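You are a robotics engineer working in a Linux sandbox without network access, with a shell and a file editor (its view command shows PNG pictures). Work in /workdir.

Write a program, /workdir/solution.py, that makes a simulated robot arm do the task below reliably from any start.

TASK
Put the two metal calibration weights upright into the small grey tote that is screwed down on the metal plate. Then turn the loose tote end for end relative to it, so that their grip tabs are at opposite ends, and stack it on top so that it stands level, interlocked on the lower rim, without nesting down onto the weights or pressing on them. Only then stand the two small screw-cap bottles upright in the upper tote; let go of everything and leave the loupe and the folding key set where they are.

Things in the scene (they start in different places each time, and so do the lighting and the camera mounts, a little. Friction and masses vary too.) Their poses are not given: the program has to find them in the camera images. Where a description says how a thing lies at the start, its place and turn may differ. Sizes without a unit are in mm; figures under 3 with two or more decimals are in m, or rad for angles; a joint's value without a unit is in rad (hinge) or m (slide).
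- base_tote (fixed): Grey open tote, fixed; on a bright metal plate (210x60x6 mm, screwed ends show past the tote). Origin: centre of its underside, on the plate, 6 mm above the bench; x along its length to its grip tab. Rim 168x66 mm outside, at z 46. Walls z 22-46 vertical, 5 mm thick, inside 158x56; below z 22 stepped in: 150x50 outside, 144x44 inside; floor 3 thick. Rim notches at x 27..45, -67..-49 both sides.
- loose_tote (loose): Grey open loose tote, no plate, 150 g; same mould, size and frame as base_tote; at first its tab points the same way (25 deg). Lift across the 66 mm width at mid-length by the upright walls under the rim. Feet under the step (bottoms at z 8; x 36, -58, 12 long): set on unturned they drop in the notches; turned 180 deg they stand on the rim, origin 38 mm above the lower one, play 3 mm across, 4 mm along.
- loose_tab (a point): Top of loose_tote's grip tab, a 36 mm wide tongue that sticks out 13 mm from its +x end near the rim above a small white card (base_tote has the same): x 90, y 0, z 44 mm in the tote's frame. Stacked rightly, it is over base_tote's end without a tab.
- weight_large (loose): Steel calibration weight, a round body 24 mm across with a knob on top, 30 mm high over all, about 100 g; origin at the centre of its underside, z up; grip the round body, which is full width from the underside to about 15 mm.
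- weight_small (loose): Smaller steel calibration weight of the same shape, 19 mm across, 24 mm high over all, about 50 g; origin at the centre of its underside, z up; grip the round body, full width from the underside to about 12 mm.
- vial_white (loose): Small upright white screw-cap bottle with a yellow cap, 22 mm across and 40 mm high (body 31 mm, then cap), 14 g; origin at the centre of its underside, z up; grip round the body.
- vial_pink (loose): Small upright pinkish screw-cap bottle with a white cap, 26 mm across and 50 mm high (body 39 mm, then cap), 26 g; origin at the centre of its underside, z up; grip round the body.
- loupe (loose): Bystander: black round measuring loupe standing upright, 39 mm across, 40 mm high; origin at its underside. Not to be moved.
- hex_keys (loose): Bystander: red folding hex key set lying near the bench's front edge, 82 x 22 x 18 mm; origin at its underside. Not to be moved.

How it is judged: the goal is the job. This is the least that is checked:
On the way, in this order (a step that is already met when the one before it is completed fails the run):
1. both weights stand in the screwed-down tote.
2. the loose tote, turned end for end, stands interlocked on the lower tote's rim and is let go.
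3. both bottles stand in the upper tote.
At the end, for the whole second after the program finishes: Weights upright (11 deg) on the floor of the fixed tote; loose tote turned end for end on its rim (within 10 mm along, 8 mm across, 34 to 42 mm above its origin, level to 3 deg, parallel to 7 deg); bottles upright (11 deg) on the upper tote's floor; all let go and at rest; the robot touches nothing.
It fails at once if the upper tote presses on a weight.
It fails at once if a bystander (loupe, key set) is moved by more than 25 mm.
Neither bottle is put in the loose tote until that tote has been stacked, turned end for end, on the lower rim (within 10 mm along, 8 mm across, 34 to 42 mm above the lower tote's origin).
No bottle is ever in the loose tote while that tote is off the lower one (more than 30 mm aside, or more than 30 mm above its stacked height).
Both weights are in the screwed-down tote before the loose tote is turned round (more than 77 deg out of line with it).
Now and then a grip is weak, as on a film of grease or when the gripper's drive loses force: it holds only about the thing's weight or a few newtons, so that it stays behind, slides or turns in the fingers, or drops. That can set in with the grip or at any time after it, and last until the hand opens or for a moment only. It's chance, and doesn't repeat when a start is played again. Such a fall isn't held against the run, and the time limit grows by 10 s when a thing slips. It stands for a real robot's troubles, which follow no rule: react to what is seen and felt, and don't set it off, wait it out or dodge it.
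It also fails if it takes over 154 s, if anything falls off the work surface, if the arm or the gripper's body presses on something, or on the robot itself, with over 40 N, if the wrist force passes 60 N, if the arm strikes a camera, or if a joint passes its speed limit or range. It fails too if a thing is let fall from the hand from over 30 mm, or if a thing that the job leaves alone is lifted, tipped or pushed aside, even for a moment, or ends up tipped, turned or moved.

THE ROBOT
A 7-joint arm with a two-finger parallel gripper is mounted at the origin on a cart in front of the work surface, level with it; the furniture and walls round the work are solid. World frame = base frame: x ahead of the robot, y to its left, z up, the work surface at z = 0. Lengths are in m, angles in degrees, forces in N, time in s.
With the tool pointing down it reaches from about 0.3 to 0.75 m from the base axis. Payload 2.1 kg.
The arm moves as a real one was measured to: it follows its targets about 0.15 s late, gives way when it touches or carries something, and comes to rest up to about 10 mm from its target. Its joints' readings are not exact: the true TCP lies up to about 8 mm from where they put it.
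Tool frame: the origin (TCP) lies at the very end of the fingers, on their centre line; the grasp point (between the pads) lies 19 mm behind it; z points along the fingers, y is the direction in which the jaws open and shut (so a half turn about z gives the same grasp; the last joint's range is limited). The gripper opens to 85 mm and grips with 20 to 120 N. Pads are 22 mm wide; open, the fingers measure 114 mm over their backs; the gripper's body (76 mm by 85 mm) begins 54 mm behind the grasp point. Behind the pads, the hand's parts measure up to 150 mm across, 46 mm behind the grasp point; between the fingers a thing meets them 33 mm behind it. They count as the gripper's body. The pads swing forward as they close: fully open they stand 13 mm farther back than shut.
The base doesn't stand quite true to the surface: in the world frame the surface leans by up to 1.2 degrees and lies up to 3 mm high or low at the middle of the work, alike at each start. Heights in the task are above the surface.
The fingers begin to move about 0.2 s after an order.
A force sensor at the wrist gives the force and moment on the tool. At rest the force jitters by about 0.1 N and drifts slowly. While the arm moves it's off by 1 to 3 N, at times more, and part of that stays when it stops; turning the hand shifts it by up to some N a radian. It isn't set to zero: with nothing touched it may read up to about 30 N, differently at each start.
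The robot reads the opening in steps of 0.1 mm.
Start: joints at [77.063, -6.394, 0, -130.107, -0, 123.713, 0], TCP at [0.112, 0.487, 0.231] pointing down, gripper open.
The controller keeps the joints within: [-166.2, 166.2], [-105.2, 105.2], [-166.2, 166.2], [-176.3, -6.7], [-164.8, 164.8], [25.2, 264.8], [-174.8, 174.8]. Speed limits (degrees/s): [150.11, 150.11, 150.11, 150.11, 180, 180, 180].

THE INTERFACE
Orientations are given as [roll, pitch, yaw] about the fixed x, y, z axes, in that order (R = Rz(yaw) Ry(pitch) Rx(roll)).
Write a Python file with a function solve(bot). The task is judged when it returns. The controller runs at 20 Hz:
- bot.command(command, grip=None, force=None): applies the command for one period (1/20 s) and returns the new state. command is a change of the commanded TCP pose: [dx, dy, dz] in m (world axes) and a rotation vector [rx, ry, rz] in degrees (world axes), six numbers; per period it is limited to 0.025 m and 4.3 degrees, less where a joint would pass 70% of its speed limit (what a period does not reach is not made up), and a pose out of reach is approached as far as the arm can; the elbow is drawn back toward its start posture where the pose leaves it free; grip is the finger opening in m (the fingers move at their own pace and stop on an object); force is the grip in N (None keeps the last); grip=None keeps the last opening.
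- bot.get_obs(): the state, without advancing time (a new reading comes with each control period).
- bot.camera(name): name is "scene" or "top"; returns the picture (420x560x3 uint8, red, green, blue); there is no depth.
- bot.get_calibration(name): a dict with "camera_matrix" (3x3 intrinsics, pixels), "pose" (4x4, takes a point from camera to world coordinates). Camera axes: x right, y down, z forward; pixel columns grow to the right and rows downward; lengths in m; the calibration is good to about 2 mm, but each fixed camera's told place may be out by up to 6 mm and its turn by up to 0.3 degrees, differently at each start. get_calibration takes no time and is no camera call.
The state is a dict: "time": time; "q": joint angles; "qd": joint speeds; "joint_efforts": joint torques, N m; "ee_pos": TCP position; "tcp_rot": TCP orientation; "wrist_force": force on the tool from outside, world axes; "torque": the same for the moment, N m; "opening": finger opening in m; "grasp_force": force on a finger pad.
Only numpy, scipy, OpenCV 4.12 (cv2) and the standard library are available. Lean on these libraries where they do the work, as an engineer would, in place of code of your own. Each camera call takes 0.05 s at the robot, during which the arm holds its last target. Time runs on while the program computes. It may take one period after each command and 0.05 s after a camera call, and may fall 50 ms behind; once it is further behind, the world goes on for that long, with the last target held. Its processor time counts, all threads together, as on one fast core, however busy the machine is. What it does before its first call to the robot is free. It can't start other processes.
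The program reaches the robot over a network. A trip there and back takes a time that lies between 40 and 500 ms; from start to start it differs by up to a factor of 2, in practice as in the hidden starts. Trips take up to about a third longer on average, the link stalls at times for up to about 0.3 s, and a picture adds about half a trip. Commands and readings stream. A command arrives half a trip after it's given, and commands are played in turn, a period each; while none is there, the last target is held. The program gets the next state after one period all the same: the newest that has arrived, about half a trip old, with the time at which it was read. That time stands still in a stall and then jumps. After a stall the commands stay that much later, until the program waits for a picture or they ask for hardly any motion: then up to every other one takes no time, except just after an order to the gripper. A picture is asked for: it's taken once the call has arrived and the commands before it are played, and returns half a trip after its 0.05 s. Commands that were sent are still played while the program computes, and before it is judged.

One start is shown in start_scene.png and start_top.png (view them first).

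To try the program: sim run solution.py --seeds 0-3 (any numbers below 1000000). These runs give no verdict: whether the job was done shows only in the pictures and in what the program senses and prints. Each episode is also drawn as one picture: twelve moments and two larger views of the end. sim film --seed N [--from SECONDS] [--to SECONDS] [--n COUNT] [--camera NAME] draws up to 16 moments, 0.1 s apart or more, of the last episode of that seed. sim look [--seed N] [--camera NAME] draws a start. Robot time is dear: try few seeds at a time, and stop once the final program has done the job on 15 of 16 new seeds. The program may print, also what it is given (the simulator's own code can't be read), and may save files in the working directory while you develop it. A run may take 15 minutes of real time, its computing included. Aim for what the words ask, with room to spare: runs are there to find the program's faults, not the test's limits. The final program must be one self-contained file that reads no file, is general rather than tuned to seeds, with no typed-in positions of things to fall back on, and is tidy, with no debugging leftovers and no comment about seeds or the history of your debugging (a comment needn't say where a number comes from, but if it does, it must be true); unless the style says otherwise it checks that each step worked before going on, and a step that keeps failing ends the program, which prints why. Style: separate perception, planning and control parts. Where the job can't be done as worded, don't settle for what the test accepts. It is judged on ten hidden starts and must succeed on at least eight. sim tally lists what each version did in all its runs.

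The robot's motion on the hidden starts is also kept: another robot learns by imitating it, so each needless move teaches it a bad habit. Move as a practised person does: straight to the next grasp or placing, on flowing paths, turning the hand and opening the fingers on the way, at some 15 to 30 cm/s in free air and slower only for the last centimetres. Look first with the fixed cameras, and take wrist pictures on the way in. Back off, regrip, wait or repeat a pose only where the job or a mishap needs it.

View /workdir/start_scene.png

View /workdir/start_top.png

```bash
cd /workdir; ls -la; sim --help; sim run --help; sim look --help; sim film --help; nproc; python3 -V
```

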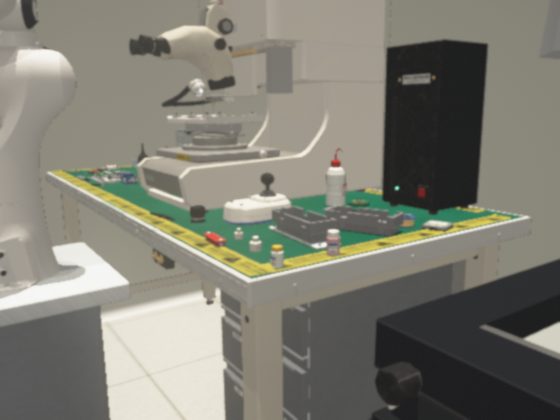

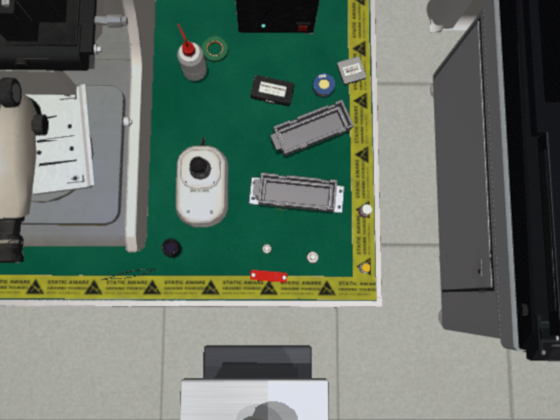

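```text
total 536
drwxr-xr-x  3 agent agent   4096 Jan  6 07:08 .
drwxr-xr-x 23 root  root    4096 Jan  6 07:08 ..
drwxr-xr-x  2 agent agent   4096 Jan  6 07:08 pics
-rw-r--r--  1 agent agent 241878 Jan  1  1970 start_scene.png
-rw-r--r--  1 agent agent 287827 Jan  1  1970 start_top.png
usage: sim [-h] {run,look,film,tally} ...

positional arguments:
  {run,look,film,tally}

options:
  -h, --help            show this help message and exit
usage: sim run [-h] [--seeds SEEDS] [--film] program

positional arguments:
  program

options:
  -h, --help     show this help message and exit
  --seeds SEEDS
  --film
usage: sim look [-h] [--seed SEED] [--camera CAMERA]

options:
  -h, --help       show this help message and exit
  --seed SEED
  --camera CAMERA
usage: sim film [-h] [--seed SEED] [--from START] [--to STOP] [--n N]
                [--camera CAMERA]

options:
  -h, --help       show this help message and exit
  --seed SEED
  --from START
  --to STOP
  --n N
  --camera CAMERA
4
Python 3.13.15
```

```bash
cd /workdir; mkdir -p data; cat > cap.py <<'E'
import numpy as np, cv2, pickle, os, time
def solve(bot):
    o=bot.get_obs()
    d={'obs':o}
    for c in ('top','scene'):
        d[c]=bot.camera(c); d[c+'_cal']=bot.get_calibration(c)
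        d[c+'2']=bot.camera(c)
    n=len([f for f in os.listdir('data') if f.endswith('.pkl')])
    pickle.dump(d,open('data/s%d_%d.pkl'%(time.time()*1000,os.getpid()),'wb'))
    print(o); print(d['top_cal'],d['scene_cal']); print(bot.get_obs()['time'])
E
time sim run cap.py --seeds 0-1; ls data pics; sim tally
```

```text
seed 0: ran (2.25 s)
  peaks (forces smoothed over 0.04 s; joint_speed as a share of its limit): {'wrist_N': 0.06, 'joint_speed': 0.0}
  printed:
    {'time': 0.0, 'q': array([ 7.70614195e+01, -6.43935932e+00,  2.68638814e-03, -1.30164393e+02,
           -2.82870022e-06,  1.23702550e+02,  2.65027228e-03]), 'qd': array([-0.09128007, -0.04630292, -0.08181811, -0.00699084,  0.03828647,
            0.17163597,  0.00889201]), 'joint_efforts': array([-4.29470758e-01, -2.63566903e+01, -5.44126990e-01,  2.30582962e+01,
            6.61887115e-01,  2.45737644e+00, -1.23849903e-02]), 'ee_pos': array([0.11184407, 0.48693177, 0.23124077]), 'tcp_rot': array([1.79999695e+02, 2.24829261e-02, 7.70614401e+01]), 'wrist_force': array([  3.76388222,   7.31843508, -12.26375294]), 'torque': array([ 0.19457698, -0.23988376, -0.08547139]), 'grasp_force': 0.0, 'opening': 0.085386}
    {'camera_matrix': array([[609.0334906 ,   0.        , 277.48434892],
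           [  0.        , 609.0334906 , 201.55205262],
           [  0.        ,   0.        ,   1.        ]]), 'pose': array([[ 2.74240831e-03, -9.89120616e-01,  1.47081223e-01,
             3.45324256e-01],
           [-9.99915705e-01, -4.57898652e-03, -1.21497007e-02,
            -3.26869446e-04],
           [ 1.26910024e-02, -1.47035505e-01, -9.89049796e-01,
             1.36100557e+00],
           [ 0.00000000e+00,  0.00000000e+00,  0.00000000e+00,
             1.00000000e+00]])} {'camera_matrix': array([[503.85480461,   0.        , 279.28811862],
           [  0.        , 503.85480461, 211.6412159 ],
           [  0.        ,   0.        ,   1.        ]]), 'pose': array([[ 0.83162001, -0.154843  ,  0.53332147, -0.08244975],
           [-0.55386629, -0.1612212 ,  0.81684751, -0.96201523],
           [-0.04050039, -0.97469553, -0.2198371 ,  0.30934727],
           [ 0.        ,  0.        ,  0.        ,  1.        ]])}
    0.8917
seed 1: ran (1.99 s)
  peaks (forces smoothed over 0.04 s; joint_speed as a share of its limit): {'wrist_N': 0.06, 'joint_speed': 0.0}
  printed:
    {'time': 0.0, 'q': array([ 7.70631193e+01, -6.43780151e+00,  3.15829641e-04, -1.30166085e+02,
            4.77351276e-04,  1.23707046e+02, -7.09558097e-04]), 'qd': array([-0.07738116, -0.01100465,  0.09952021,  0.07523445,  0.05021739,
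            0.09948975,  0.03612252]), 'joint_efforts': array([-4.27014978e-01, -2.63384170e+01, -5.35342332e-01,  2.30800486e+01,
            6.78164769e-01,  2.46439468e+00, -1.26711016e-02]), 'ee_pos': array([0.11184917, 0.48693746, 0.23122071]), 'tcp_rot': array([-1.79999638e+02,  2.12365969e-02,  7.70638778e+01]), 'wrist_force': array([ 1.11311328, -6.91680617, -3.16075375]), 'torque': array([-0.07939622,  0.01066954, -0.0687666 ]), 'grasp_force': 0.0, 'opening': 0.085386}
    {'camera_matrix': array([[609.0334906 ,   0.        , 277.48434892],
           [  0.        , 609.0334906 , 201.55205262],
           [  0.        ,   0.        ,   1.        ]]), 'pose': array([[-0.01896487, -0.99225845,  0.12273346,  0.3450214 ],
           [-0.99971006,  0.01699776, -0.01705487, -0.01106405],
           [ 0.01483664, -0.12302132, -0.99229312,  1.35663932],
           [ 0.        ,  0.        ,  0.        ,  1.        ]])} {'camera_matrix': array([[503.85480461,   0.        , 279.28811862],
           [  0.        , 503.85480461, 211.6412159 ],
           [  0.        ,   0.        ,   1.        ]]), 'pose': array([[ 0.8303921 , -0.1352431 ,  0.54051667, -0.06623526],
           [-0.55705432, -0.18095386,  0.81052217, -0.94360483],
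           [-0.01180896, -0.97414835, -0.22560041,  0.31153331],
           [ 0.        ,  0.        ,  0.        ,  1.        ]])}
    0.65
2 run
data:
s1799219345585_865.pkl
s1799219345714_866.pkl

pics:
version 1, cap.py: 2 runs, on seeds 0-1; peak wrist force 0 N, highest fall 0 mm, largest shift of a thing to be left alone 0 mm
The program as it stands hasn't run.

real	0m8.236s
user	0m0.039s
sys	0m0.004s
```

```bash
cd /workdir; mv data/*_865.pkl data/0.pkl; mv data/*_866.pkl data/1.pkl; cat > cap.py <<'E'
import numpy as np, cv2, pickle, os, time
def solve(bot):
    o=bot.get_obs()
    d={'obs':o}
    for c in ('top','scene'):
        d[c]=bot.camera(c); d[c+'_cal']=bot.get_calibration(c)
        d[c+'2']=bot.camera(c)
    f='data/s%d_%d.pkl'%(time.time()*1000,os.getpid())
    pickle.dump(d,open(f,'wb'))
    print('FILE',f, bot.get_obs()['time'])
E
sim run cap.py --seeds 2-13 > o.txt; awk '/^seed/{s=$2; sub(":","",s)} /FILE/{print "mv",$2,"data/"s".pkl"}' o.txt | sh; grep FILE o.txt; ls data pics
cat > v.py <<'E'
import pickle,cv2,numpy as np
T=[];S=[]
for i in range(14):
    d=pickle.load(open(f'data/{i}.pkl','rb'))
    print(i,d['top_cal']['pose'][:3,3],d['scene_cal']['pose'][:3,3],(d['top'].astype(float)-d['top2']).std())
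    T.append(cv2.resize(d['top'][50:320,150:410,::-1],None,fx=2,fy=2,interpolation=cv2.INTER_CUBIC))
    S.append(cv2.resize(d['scene'][170:300,170:470,::-1],None,fx=2.5,fy=2.5,interpolation=cv2.INTER_CUBIC))
cv2.imwrite('t.png',np.vstack([np.hstack(T[i*4:i*4+4]) for i in range(3)]))
cv2.imwrite('s.png',np.vstack([np.hstack(S[i*2:i*2+2]) for i in range(6)]))
E
python3 v.py
```

View /workdir/t.png

View /workdir/s.png

```text
    FILE data/s1799219364085_909.pkl 0.9333
    FILE data/s1799219363723_910.pkl 0.8
    FILE data/s1799219364605_914.pkl 0.6667
    FILE data/s1799219364941_915.pkl 0.9167
    FILE data/s1799219371820_942.pkl 0.6583
    FILE data/s1799219372665_945.pkl 0.7333
    FILE data/s1799219372941_948.pkl 0.75
    FILE data/s1799219373083_951.pkl 0.625
    FILE data/s1799219378157_974.pkl 0.7583
    FILE data/s1799219378900_977.pkl 0.8833
    FILE data/s1799219379528_980.pkl 0.7167
    FILE data/s1799219379638_983.pkl 0.9
data:
0.pkl
1.pkl
10.pkl
11.pkl
12.pkl
13.pkl
2.pkl
3.pkl
4.pkl
5.pkl
6.pkl
7.pkl
8.pkl
9.pkl

pics:
0 [ 0.3450214  -0.01106405  1.35663932] [-0.06623526 -0.94360483  0.31153331] 1.126967869711549
1 [ 3.45324256e-01 -3.26869446e-04  1.36100557e+00] [-0.08244975 -0.96201523  0.30934727] 1.0539352831806925
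2 [ 0.33181216 -0.01828302  1.38582663] [-0.08696038 -0.9622243   0.31802412] 1.1138156568130555
3 [ 0.34696923 -0.01876406  1.38047657] [-0.07733382 -0.95050482  0.32199357] 1.0908398864252202
4 [ 0.34715048 -0.01289324  1.35321753] [-0.07064277 -0.93957567  0.33322927] 1.13776813697623
5 [ 0.32210997 -0.01239044  1.3836745 ] [-0.07552806 -0.93434429  0.31019945] 1.1668488675078852
6 [ 0.3299066  -0.03110433  1.3846305 ] [-0.0642759  -0.93387893  0.33408089] 1.1053817588355435
7 [ 0.34628172 -0.00217356  1.35324365] [-0.09643298 -0.95537796  0.30648039] 1.238787621275369
8 [ 0.32083566 -0.00602311  1.37548464] [-0.09696081 -0.94234121  0.32955837] 1.1336663392509256
9 [ 0.31966296 -0.01720889  1.3810145 ] [-0.08590462 -0.92983457  0.3096437 ] 1.139854163782785
10 [ 0.33478729 -0.01607502  1.38724684] [-0.09563408 -0.94087196  0.30823893] 1.028375540925352
11 [ 0.32251548 -0.01417015  1.35500477] [-0.09477277 -0.9380567   0.33023841] 1.1397635760549991
12 [ 0.32675247 -0.02010071  1.38661936] [-0.06589174 -0.94671234  0.32444004] 1.15332981227078
13 [ 0.34550815 -0.02663738  1.36336608] [-0.0779594  -0.94398446  0.31118807] 0.9725039069108603
```

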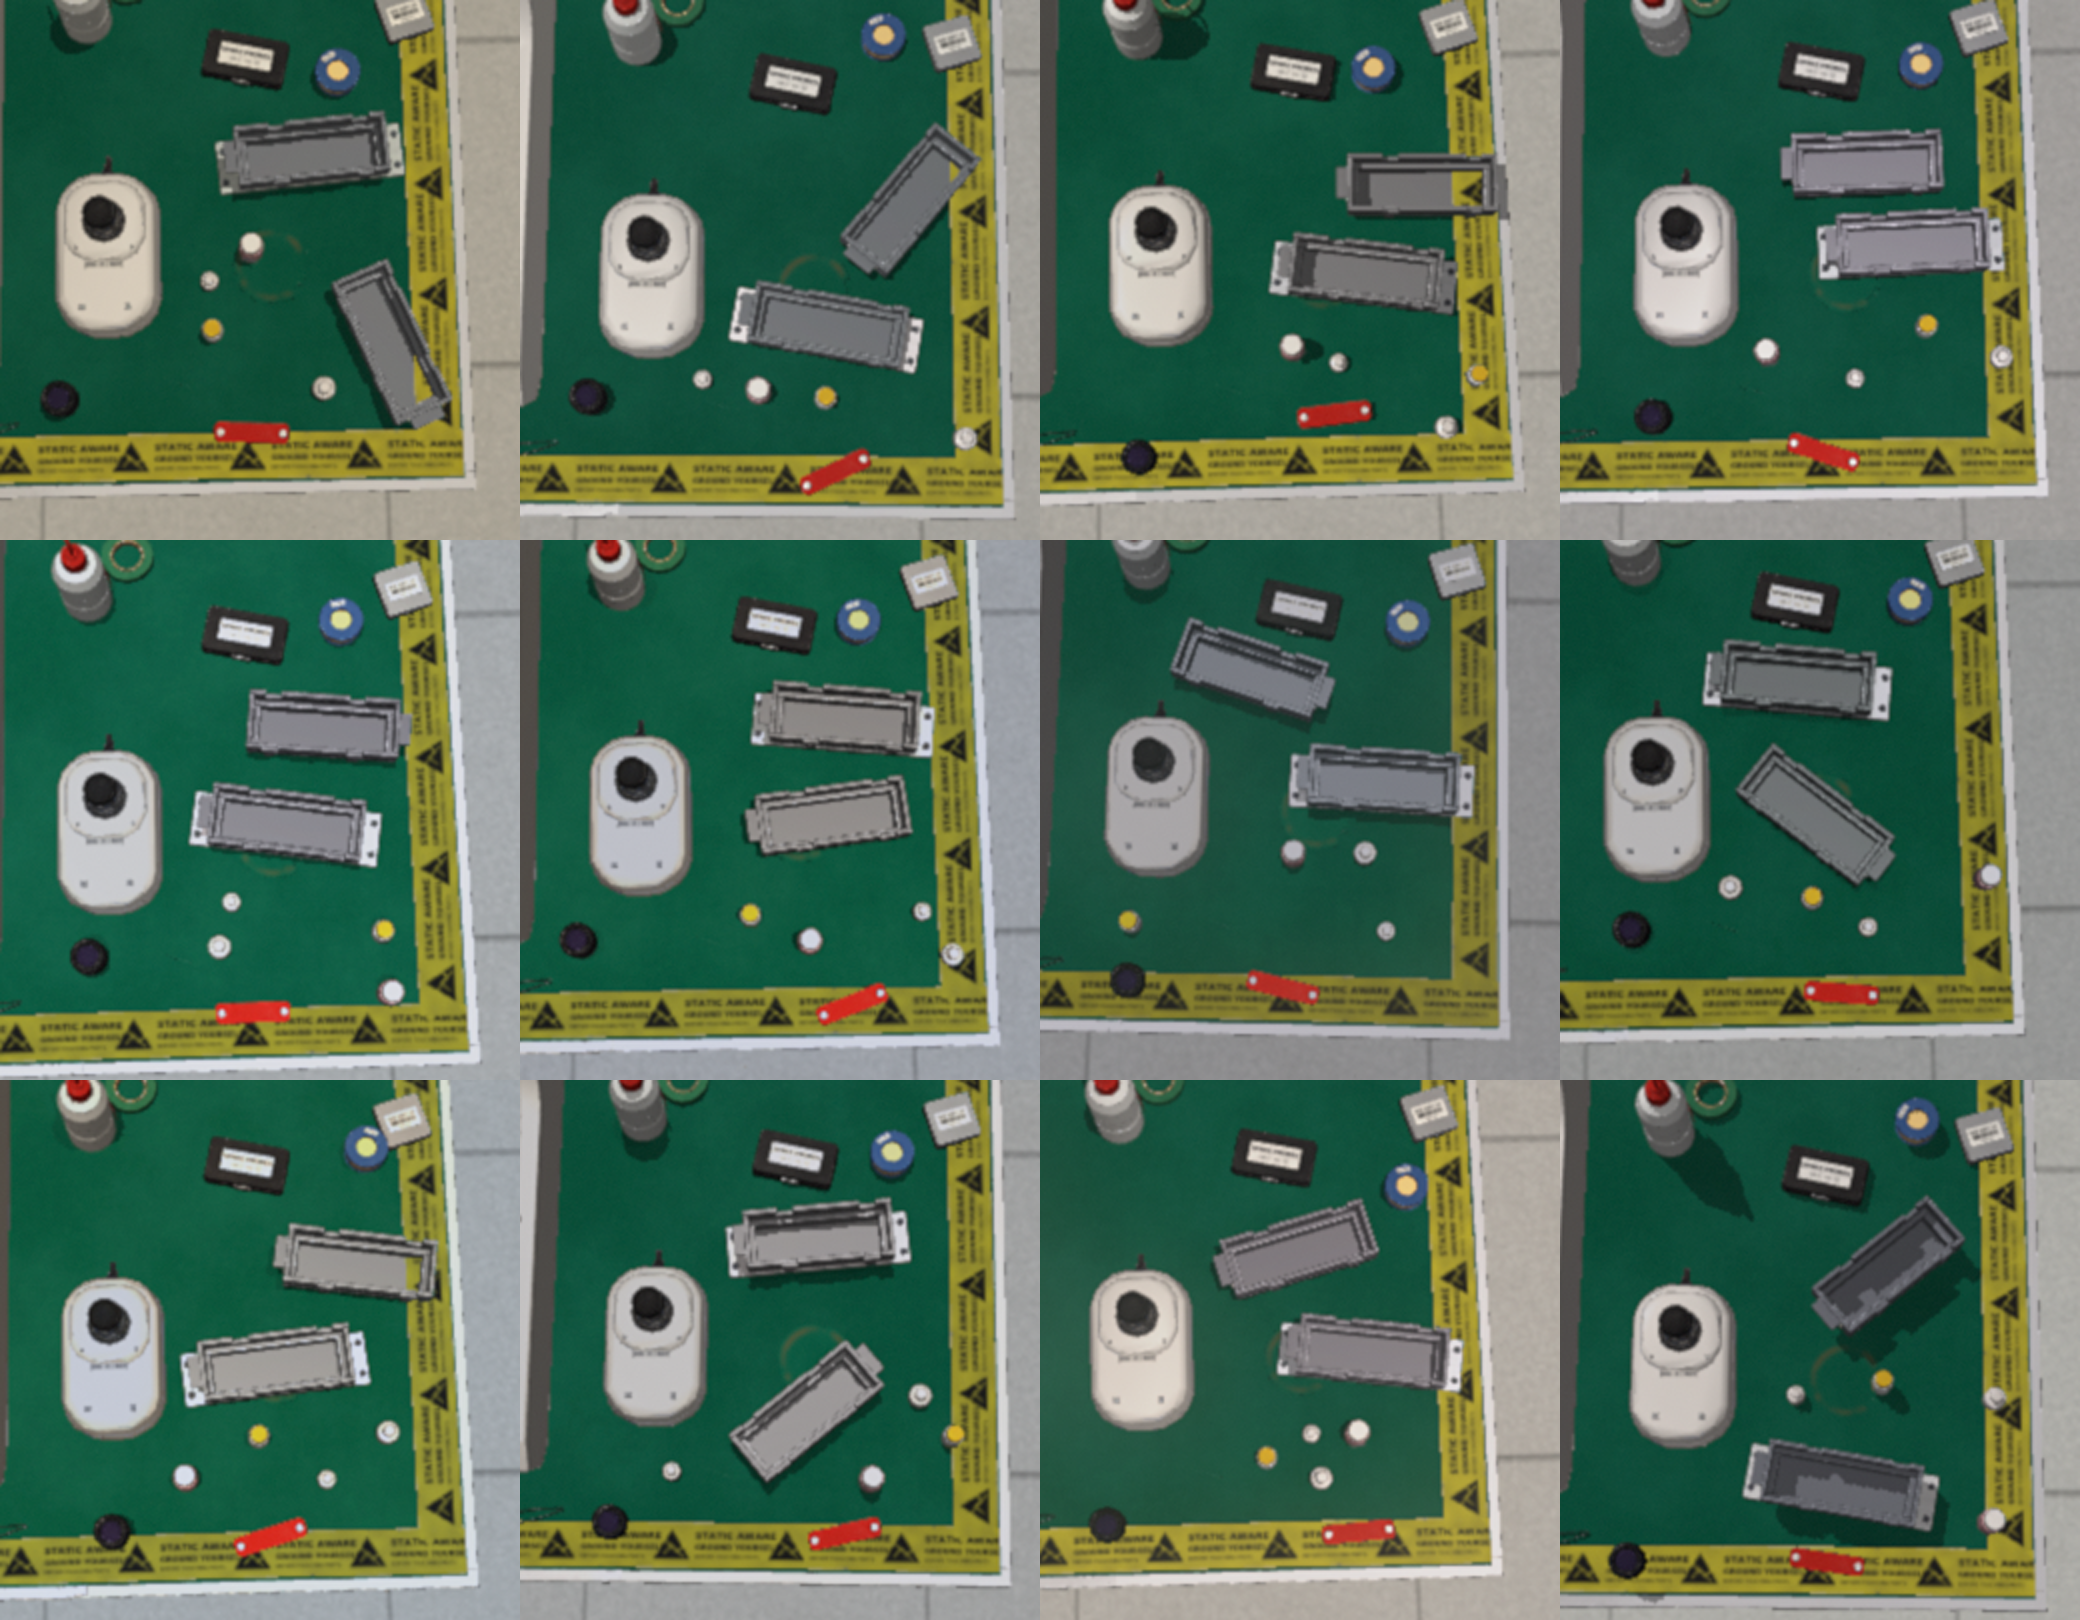

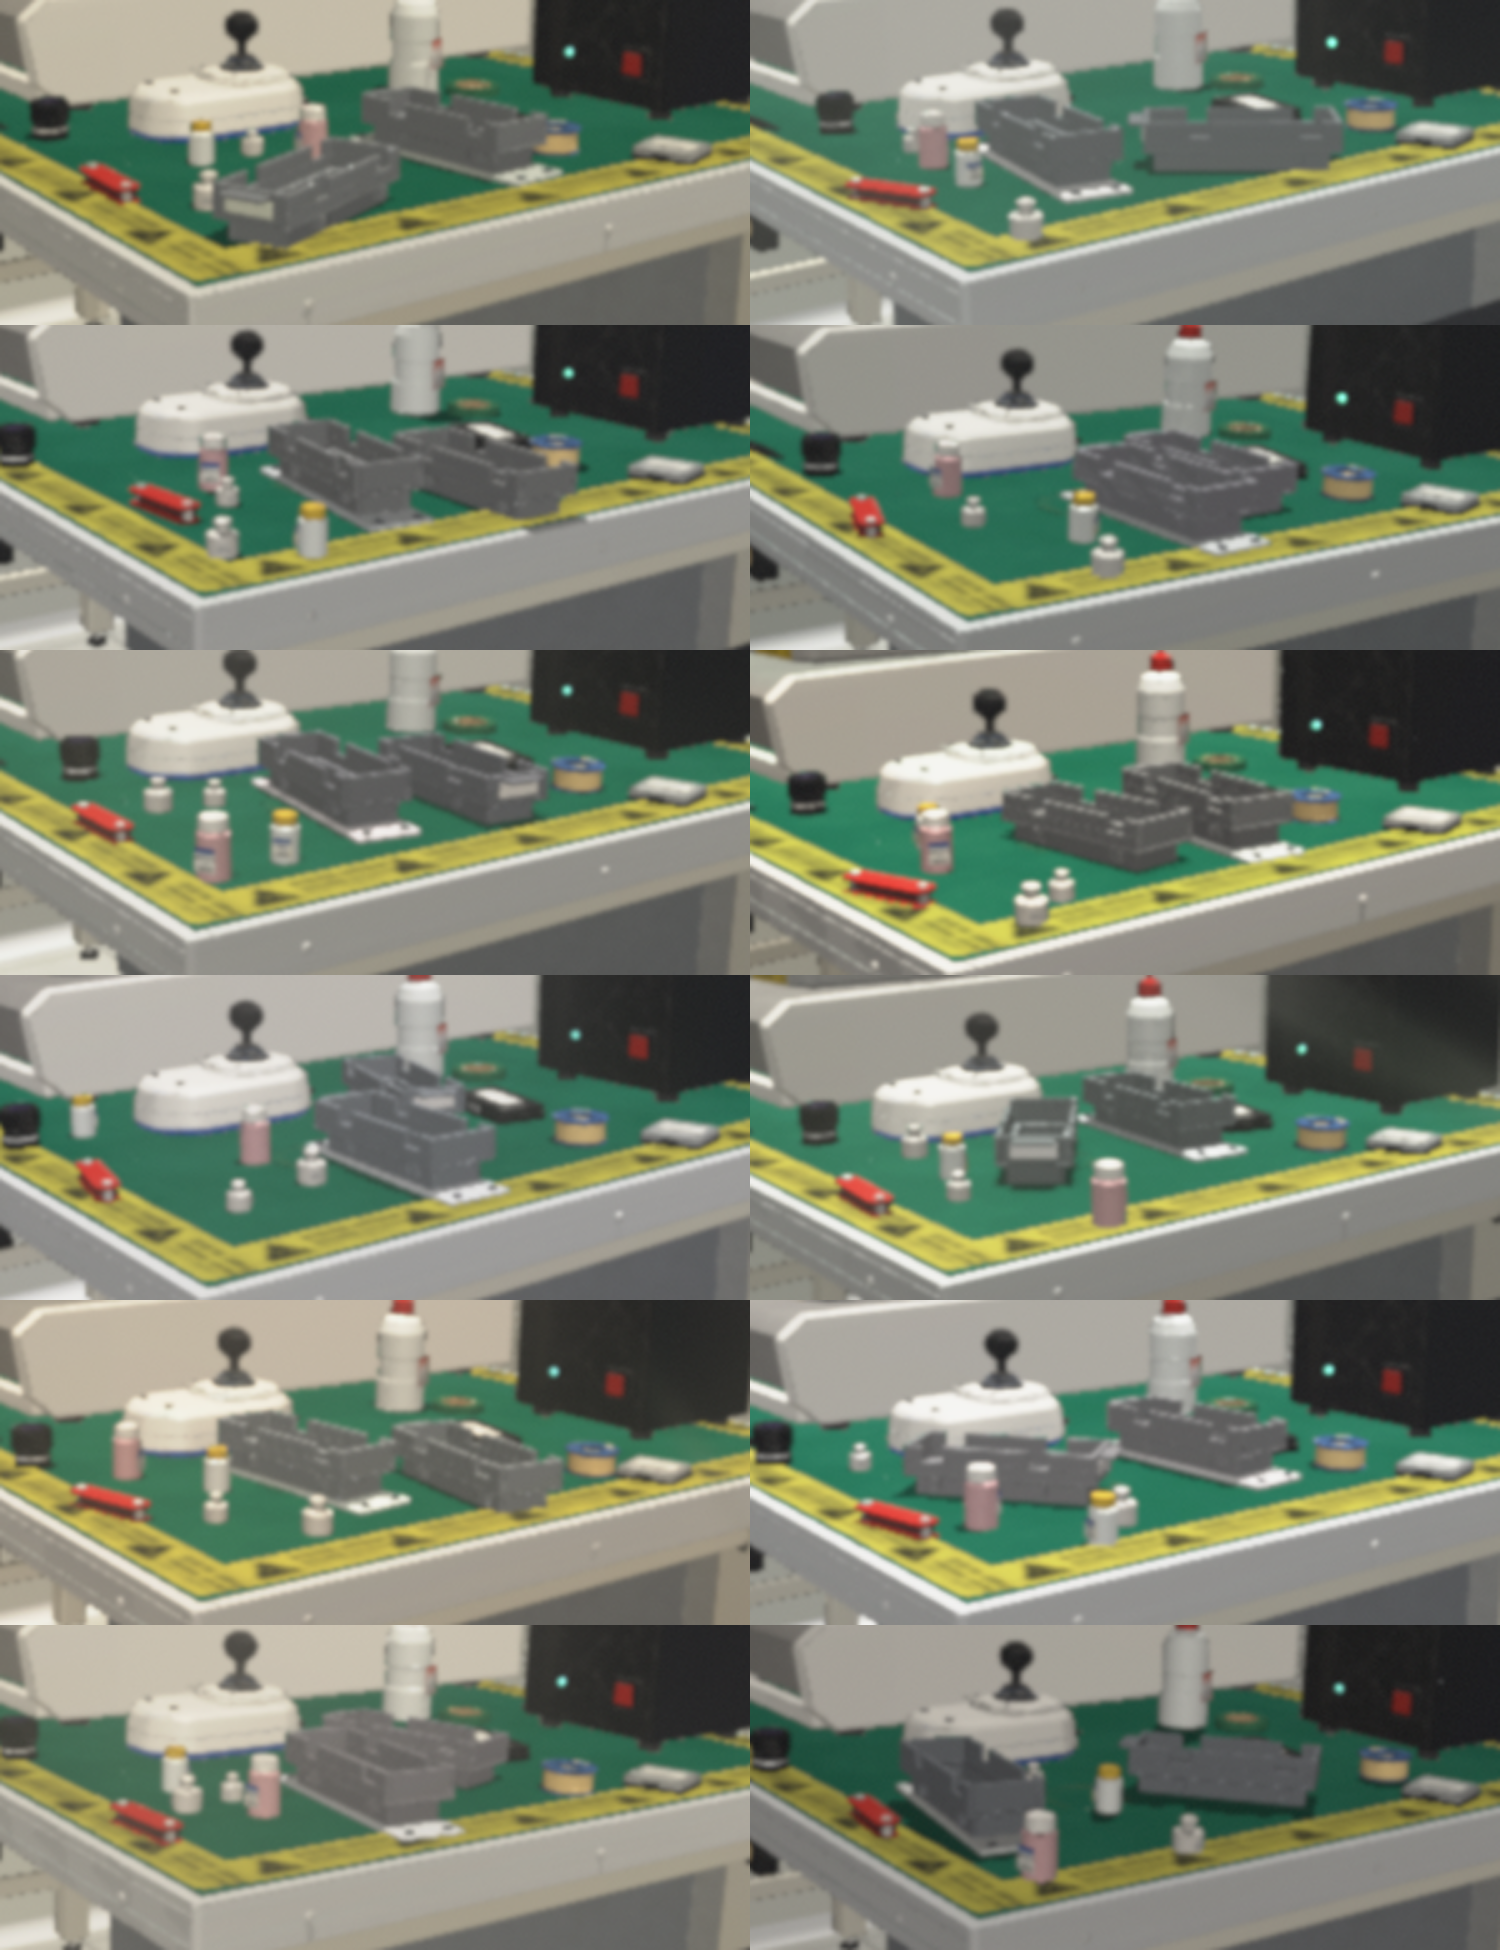

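```bash
cd /workdir; cat > ex1.py <<'E'
import numpy as np, cv2, pickle, os, time
from scipy.spatial.transform import Rotation as Ro
def solve(bot):
    o=bot.get_obs(); log=[]; pics=[]
    P=o['ee_pos'].copy(); R=Ro.from_euler('xyz',o['tcp_rot'],degrees=True)
    def step(dp,dr,g=None):
        o=bot.command(np.r_[dp,dr],grip=g); log.append((P.copy(),R.as_rotvec(),o)); return o
    def go(p,yaw,g=None,pitch=0,v=0.25,wait=14):
        nonlocal P,R
        R1=Ro.from_euler('y',pitch,degrees=True)*Ro.from_euler('xyz',[180,0,yaw],degrees=True)
        d=np.array(p)-P; r=(R1*R.inv()).as_rotvec(degrees=True)
        n=int(max(np.linalg.norm(d)/v,np.linalg.norm(r)/45,0.5)*20*1.3)
        s=np.linspace(0,1,n+1); s=3*s*s-2*s**3
        for k in np.diff(s):
            P=P+d*k; R=Ro.from_rotvec(r*k,degrees=True)*R; step(d*k,r*k,g)
        for i in range(wait): o=step(np.zeros(3),np.zeros(3))
        shot(); print(np.round((o['ee_pos']-P)*1000,1),np.round(o['tcp_rot'],2),np.round(o['q']),np.round(o['wrist_force'],1),o['opening'])
    def shot():
        pics.append(dict(top=bot.camera('top'),scene=bot.camera('scene'),obs=bot.get_obs()))
    shot()
    go([.38,0,.2],0)
    go([.42,-.1,.09],0)
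    go([.42,-.1,.09],0,g=0.05)
    go([.42,-.1,.09],0,pitch=-25)
    go([.42,-.1,.09],55,g=0.085)
    go([.55,-.1,.11],-35,g=0.05)
    go([.3,-.35,.2],-35,g=0.085)
    go([.15,-.5,.2],55,g=0.085)
    go([.15,-.5,.2],55,g=0.05)
    go([.15,-.5,.2],55,g=0.025)
    go([.15,-.5,.2],-35,g=0.05)
    pickle.dump(dict(log=log,pics=pics,top=bot.get_calibration('top'),scene=bot.get_calibration('scene')),open('data/ex1.pkl','wb'))
E
sim run ex1.py --seeds 4; ls pics
cat > v.py <<'E'
import pickle,cv2,numpy as np
d=pickle.load(open('data/ex1.pkl','rb'))
p=d['pics']
T=[cv2.resize(x['top'][100:400,170:420,::-1],None,fx=2.5,fy=2.5,interpolation=cv2.INTER_CUBIC) for x in p[1:7]]
cv2.imwrite('t.png',np.vstack([np.hstack(T[i*3:i*3+3]) for i in range(2)]))
T=[cv2.resize(x['scene'][60:300,170:420,::-1],None,fx=2.5,fy=2.5,interpolation=cv2.INTER_CUBIC) for x in p[1:7]]
cv2.imwrite('s.png',np.vstack([np.hstack(T[i*3:i*3+3]) for i in range(2)]))
T=[cv2.resize(x['scene'][0:280,100:400,::-1],None,fx=3,fy=3,interpolation=cv2.INTER_CUBIC) for x in p[8:12]]
cv2.imwrite('u.png',np.vstack([np.hstack(T[i*2:i*2+2]) for i in range(2)]))
E
python3 v.py
```

View /workdir/t.png

View /workdir/s.png

View /workdir/u.png

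```text
seed 4: ran (31.07 s)
  peaks (forces smoothed over 0.04 s; joint_speed as a share of its limit): {'wrist_N': 1.61, 'joint_speed': 0.66}
  printed:
    [-5.6 -0.5  1.1] [179.43   0.59  -0.26] [  18.  -27.  -18. -154.  -11.  127.    9.] [-8.4  0.8 -2.6] 0.085386
    [-3.3 -0.1 -1.5] [179.41   0.95  -0.27] [   5.   -2.  -19. -150.   -3.  147.  -11.] [-8.5  0.6 -2.8] 0.085386
    [-3.1 -0.1 -1. ] [179.43   0.89  -0.27] [  -1.   -2.  -12. -150.   -2.  147.  -11.] [-8.4  0.7 -2.6] 0.050008000000000004
    [ 1.   1.6 -5. ] [-1.7942e+02 -2.1190e+01 -1.6000e-01] [  24.   -6.  -31. -164.   43.  180.  -50.] [-8.4  0.6 -2.9] 0.050008000000000004
    [3.1 5.3 1.2] [179.59   1.29  53.97] [  -0.   -2.  -12. -150.   -3.  147.  -63.] [-8.6 -0.2 -2.6] 0.08498700000000001
    [ 0.9 -0.7  1.1] [-179.95    1.22  -33.86] [  -4.   14.   -6. -123.    3.  136.   21.] [-8.   0.8 -2.6] 0.050008000000000004
    [ 7.1  0.3 -3.1] [-179.53    1.72  -35.75] [ -33.   -9.  -15. -137.   -3.  127.  -11.] [-7.9  1.2 -2.7] 0.08498700000000001
    [-0.7  8.7  2.1] [-178.69    2.5    54.6 ] [ -57.   -2.  -15. -130.   -4.  128. -124.] [-8.4 -0.2 -2.7] 0.08498700000000001
    [-1.1  8.6  2.1] [-178.59    2.62   54.65] [ -62.   -2.   -9. -130.   -4.  128. -124.] [-8.6 -0.2 -2.5] 0.050008000000000004
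    [-1.3  8.6  2.1] [-178.56    2.64   54.64] [ -66.   -2.   -6. -130.   -4.  128. -124.] [-8.6 -0.2 -2.5] 0.025004000000000002
    [0.4 1.4 0.9] [179.01   1.92 -33.78] [ -70.   -0.   -3. -127.   -2.  126.  -37.] [-7.7  1.2 -2.6] 0.050008000000000004
seed 4 drawn, picture: /workdir/pics/film_15_4.png
1 run
film_15_4.png
```

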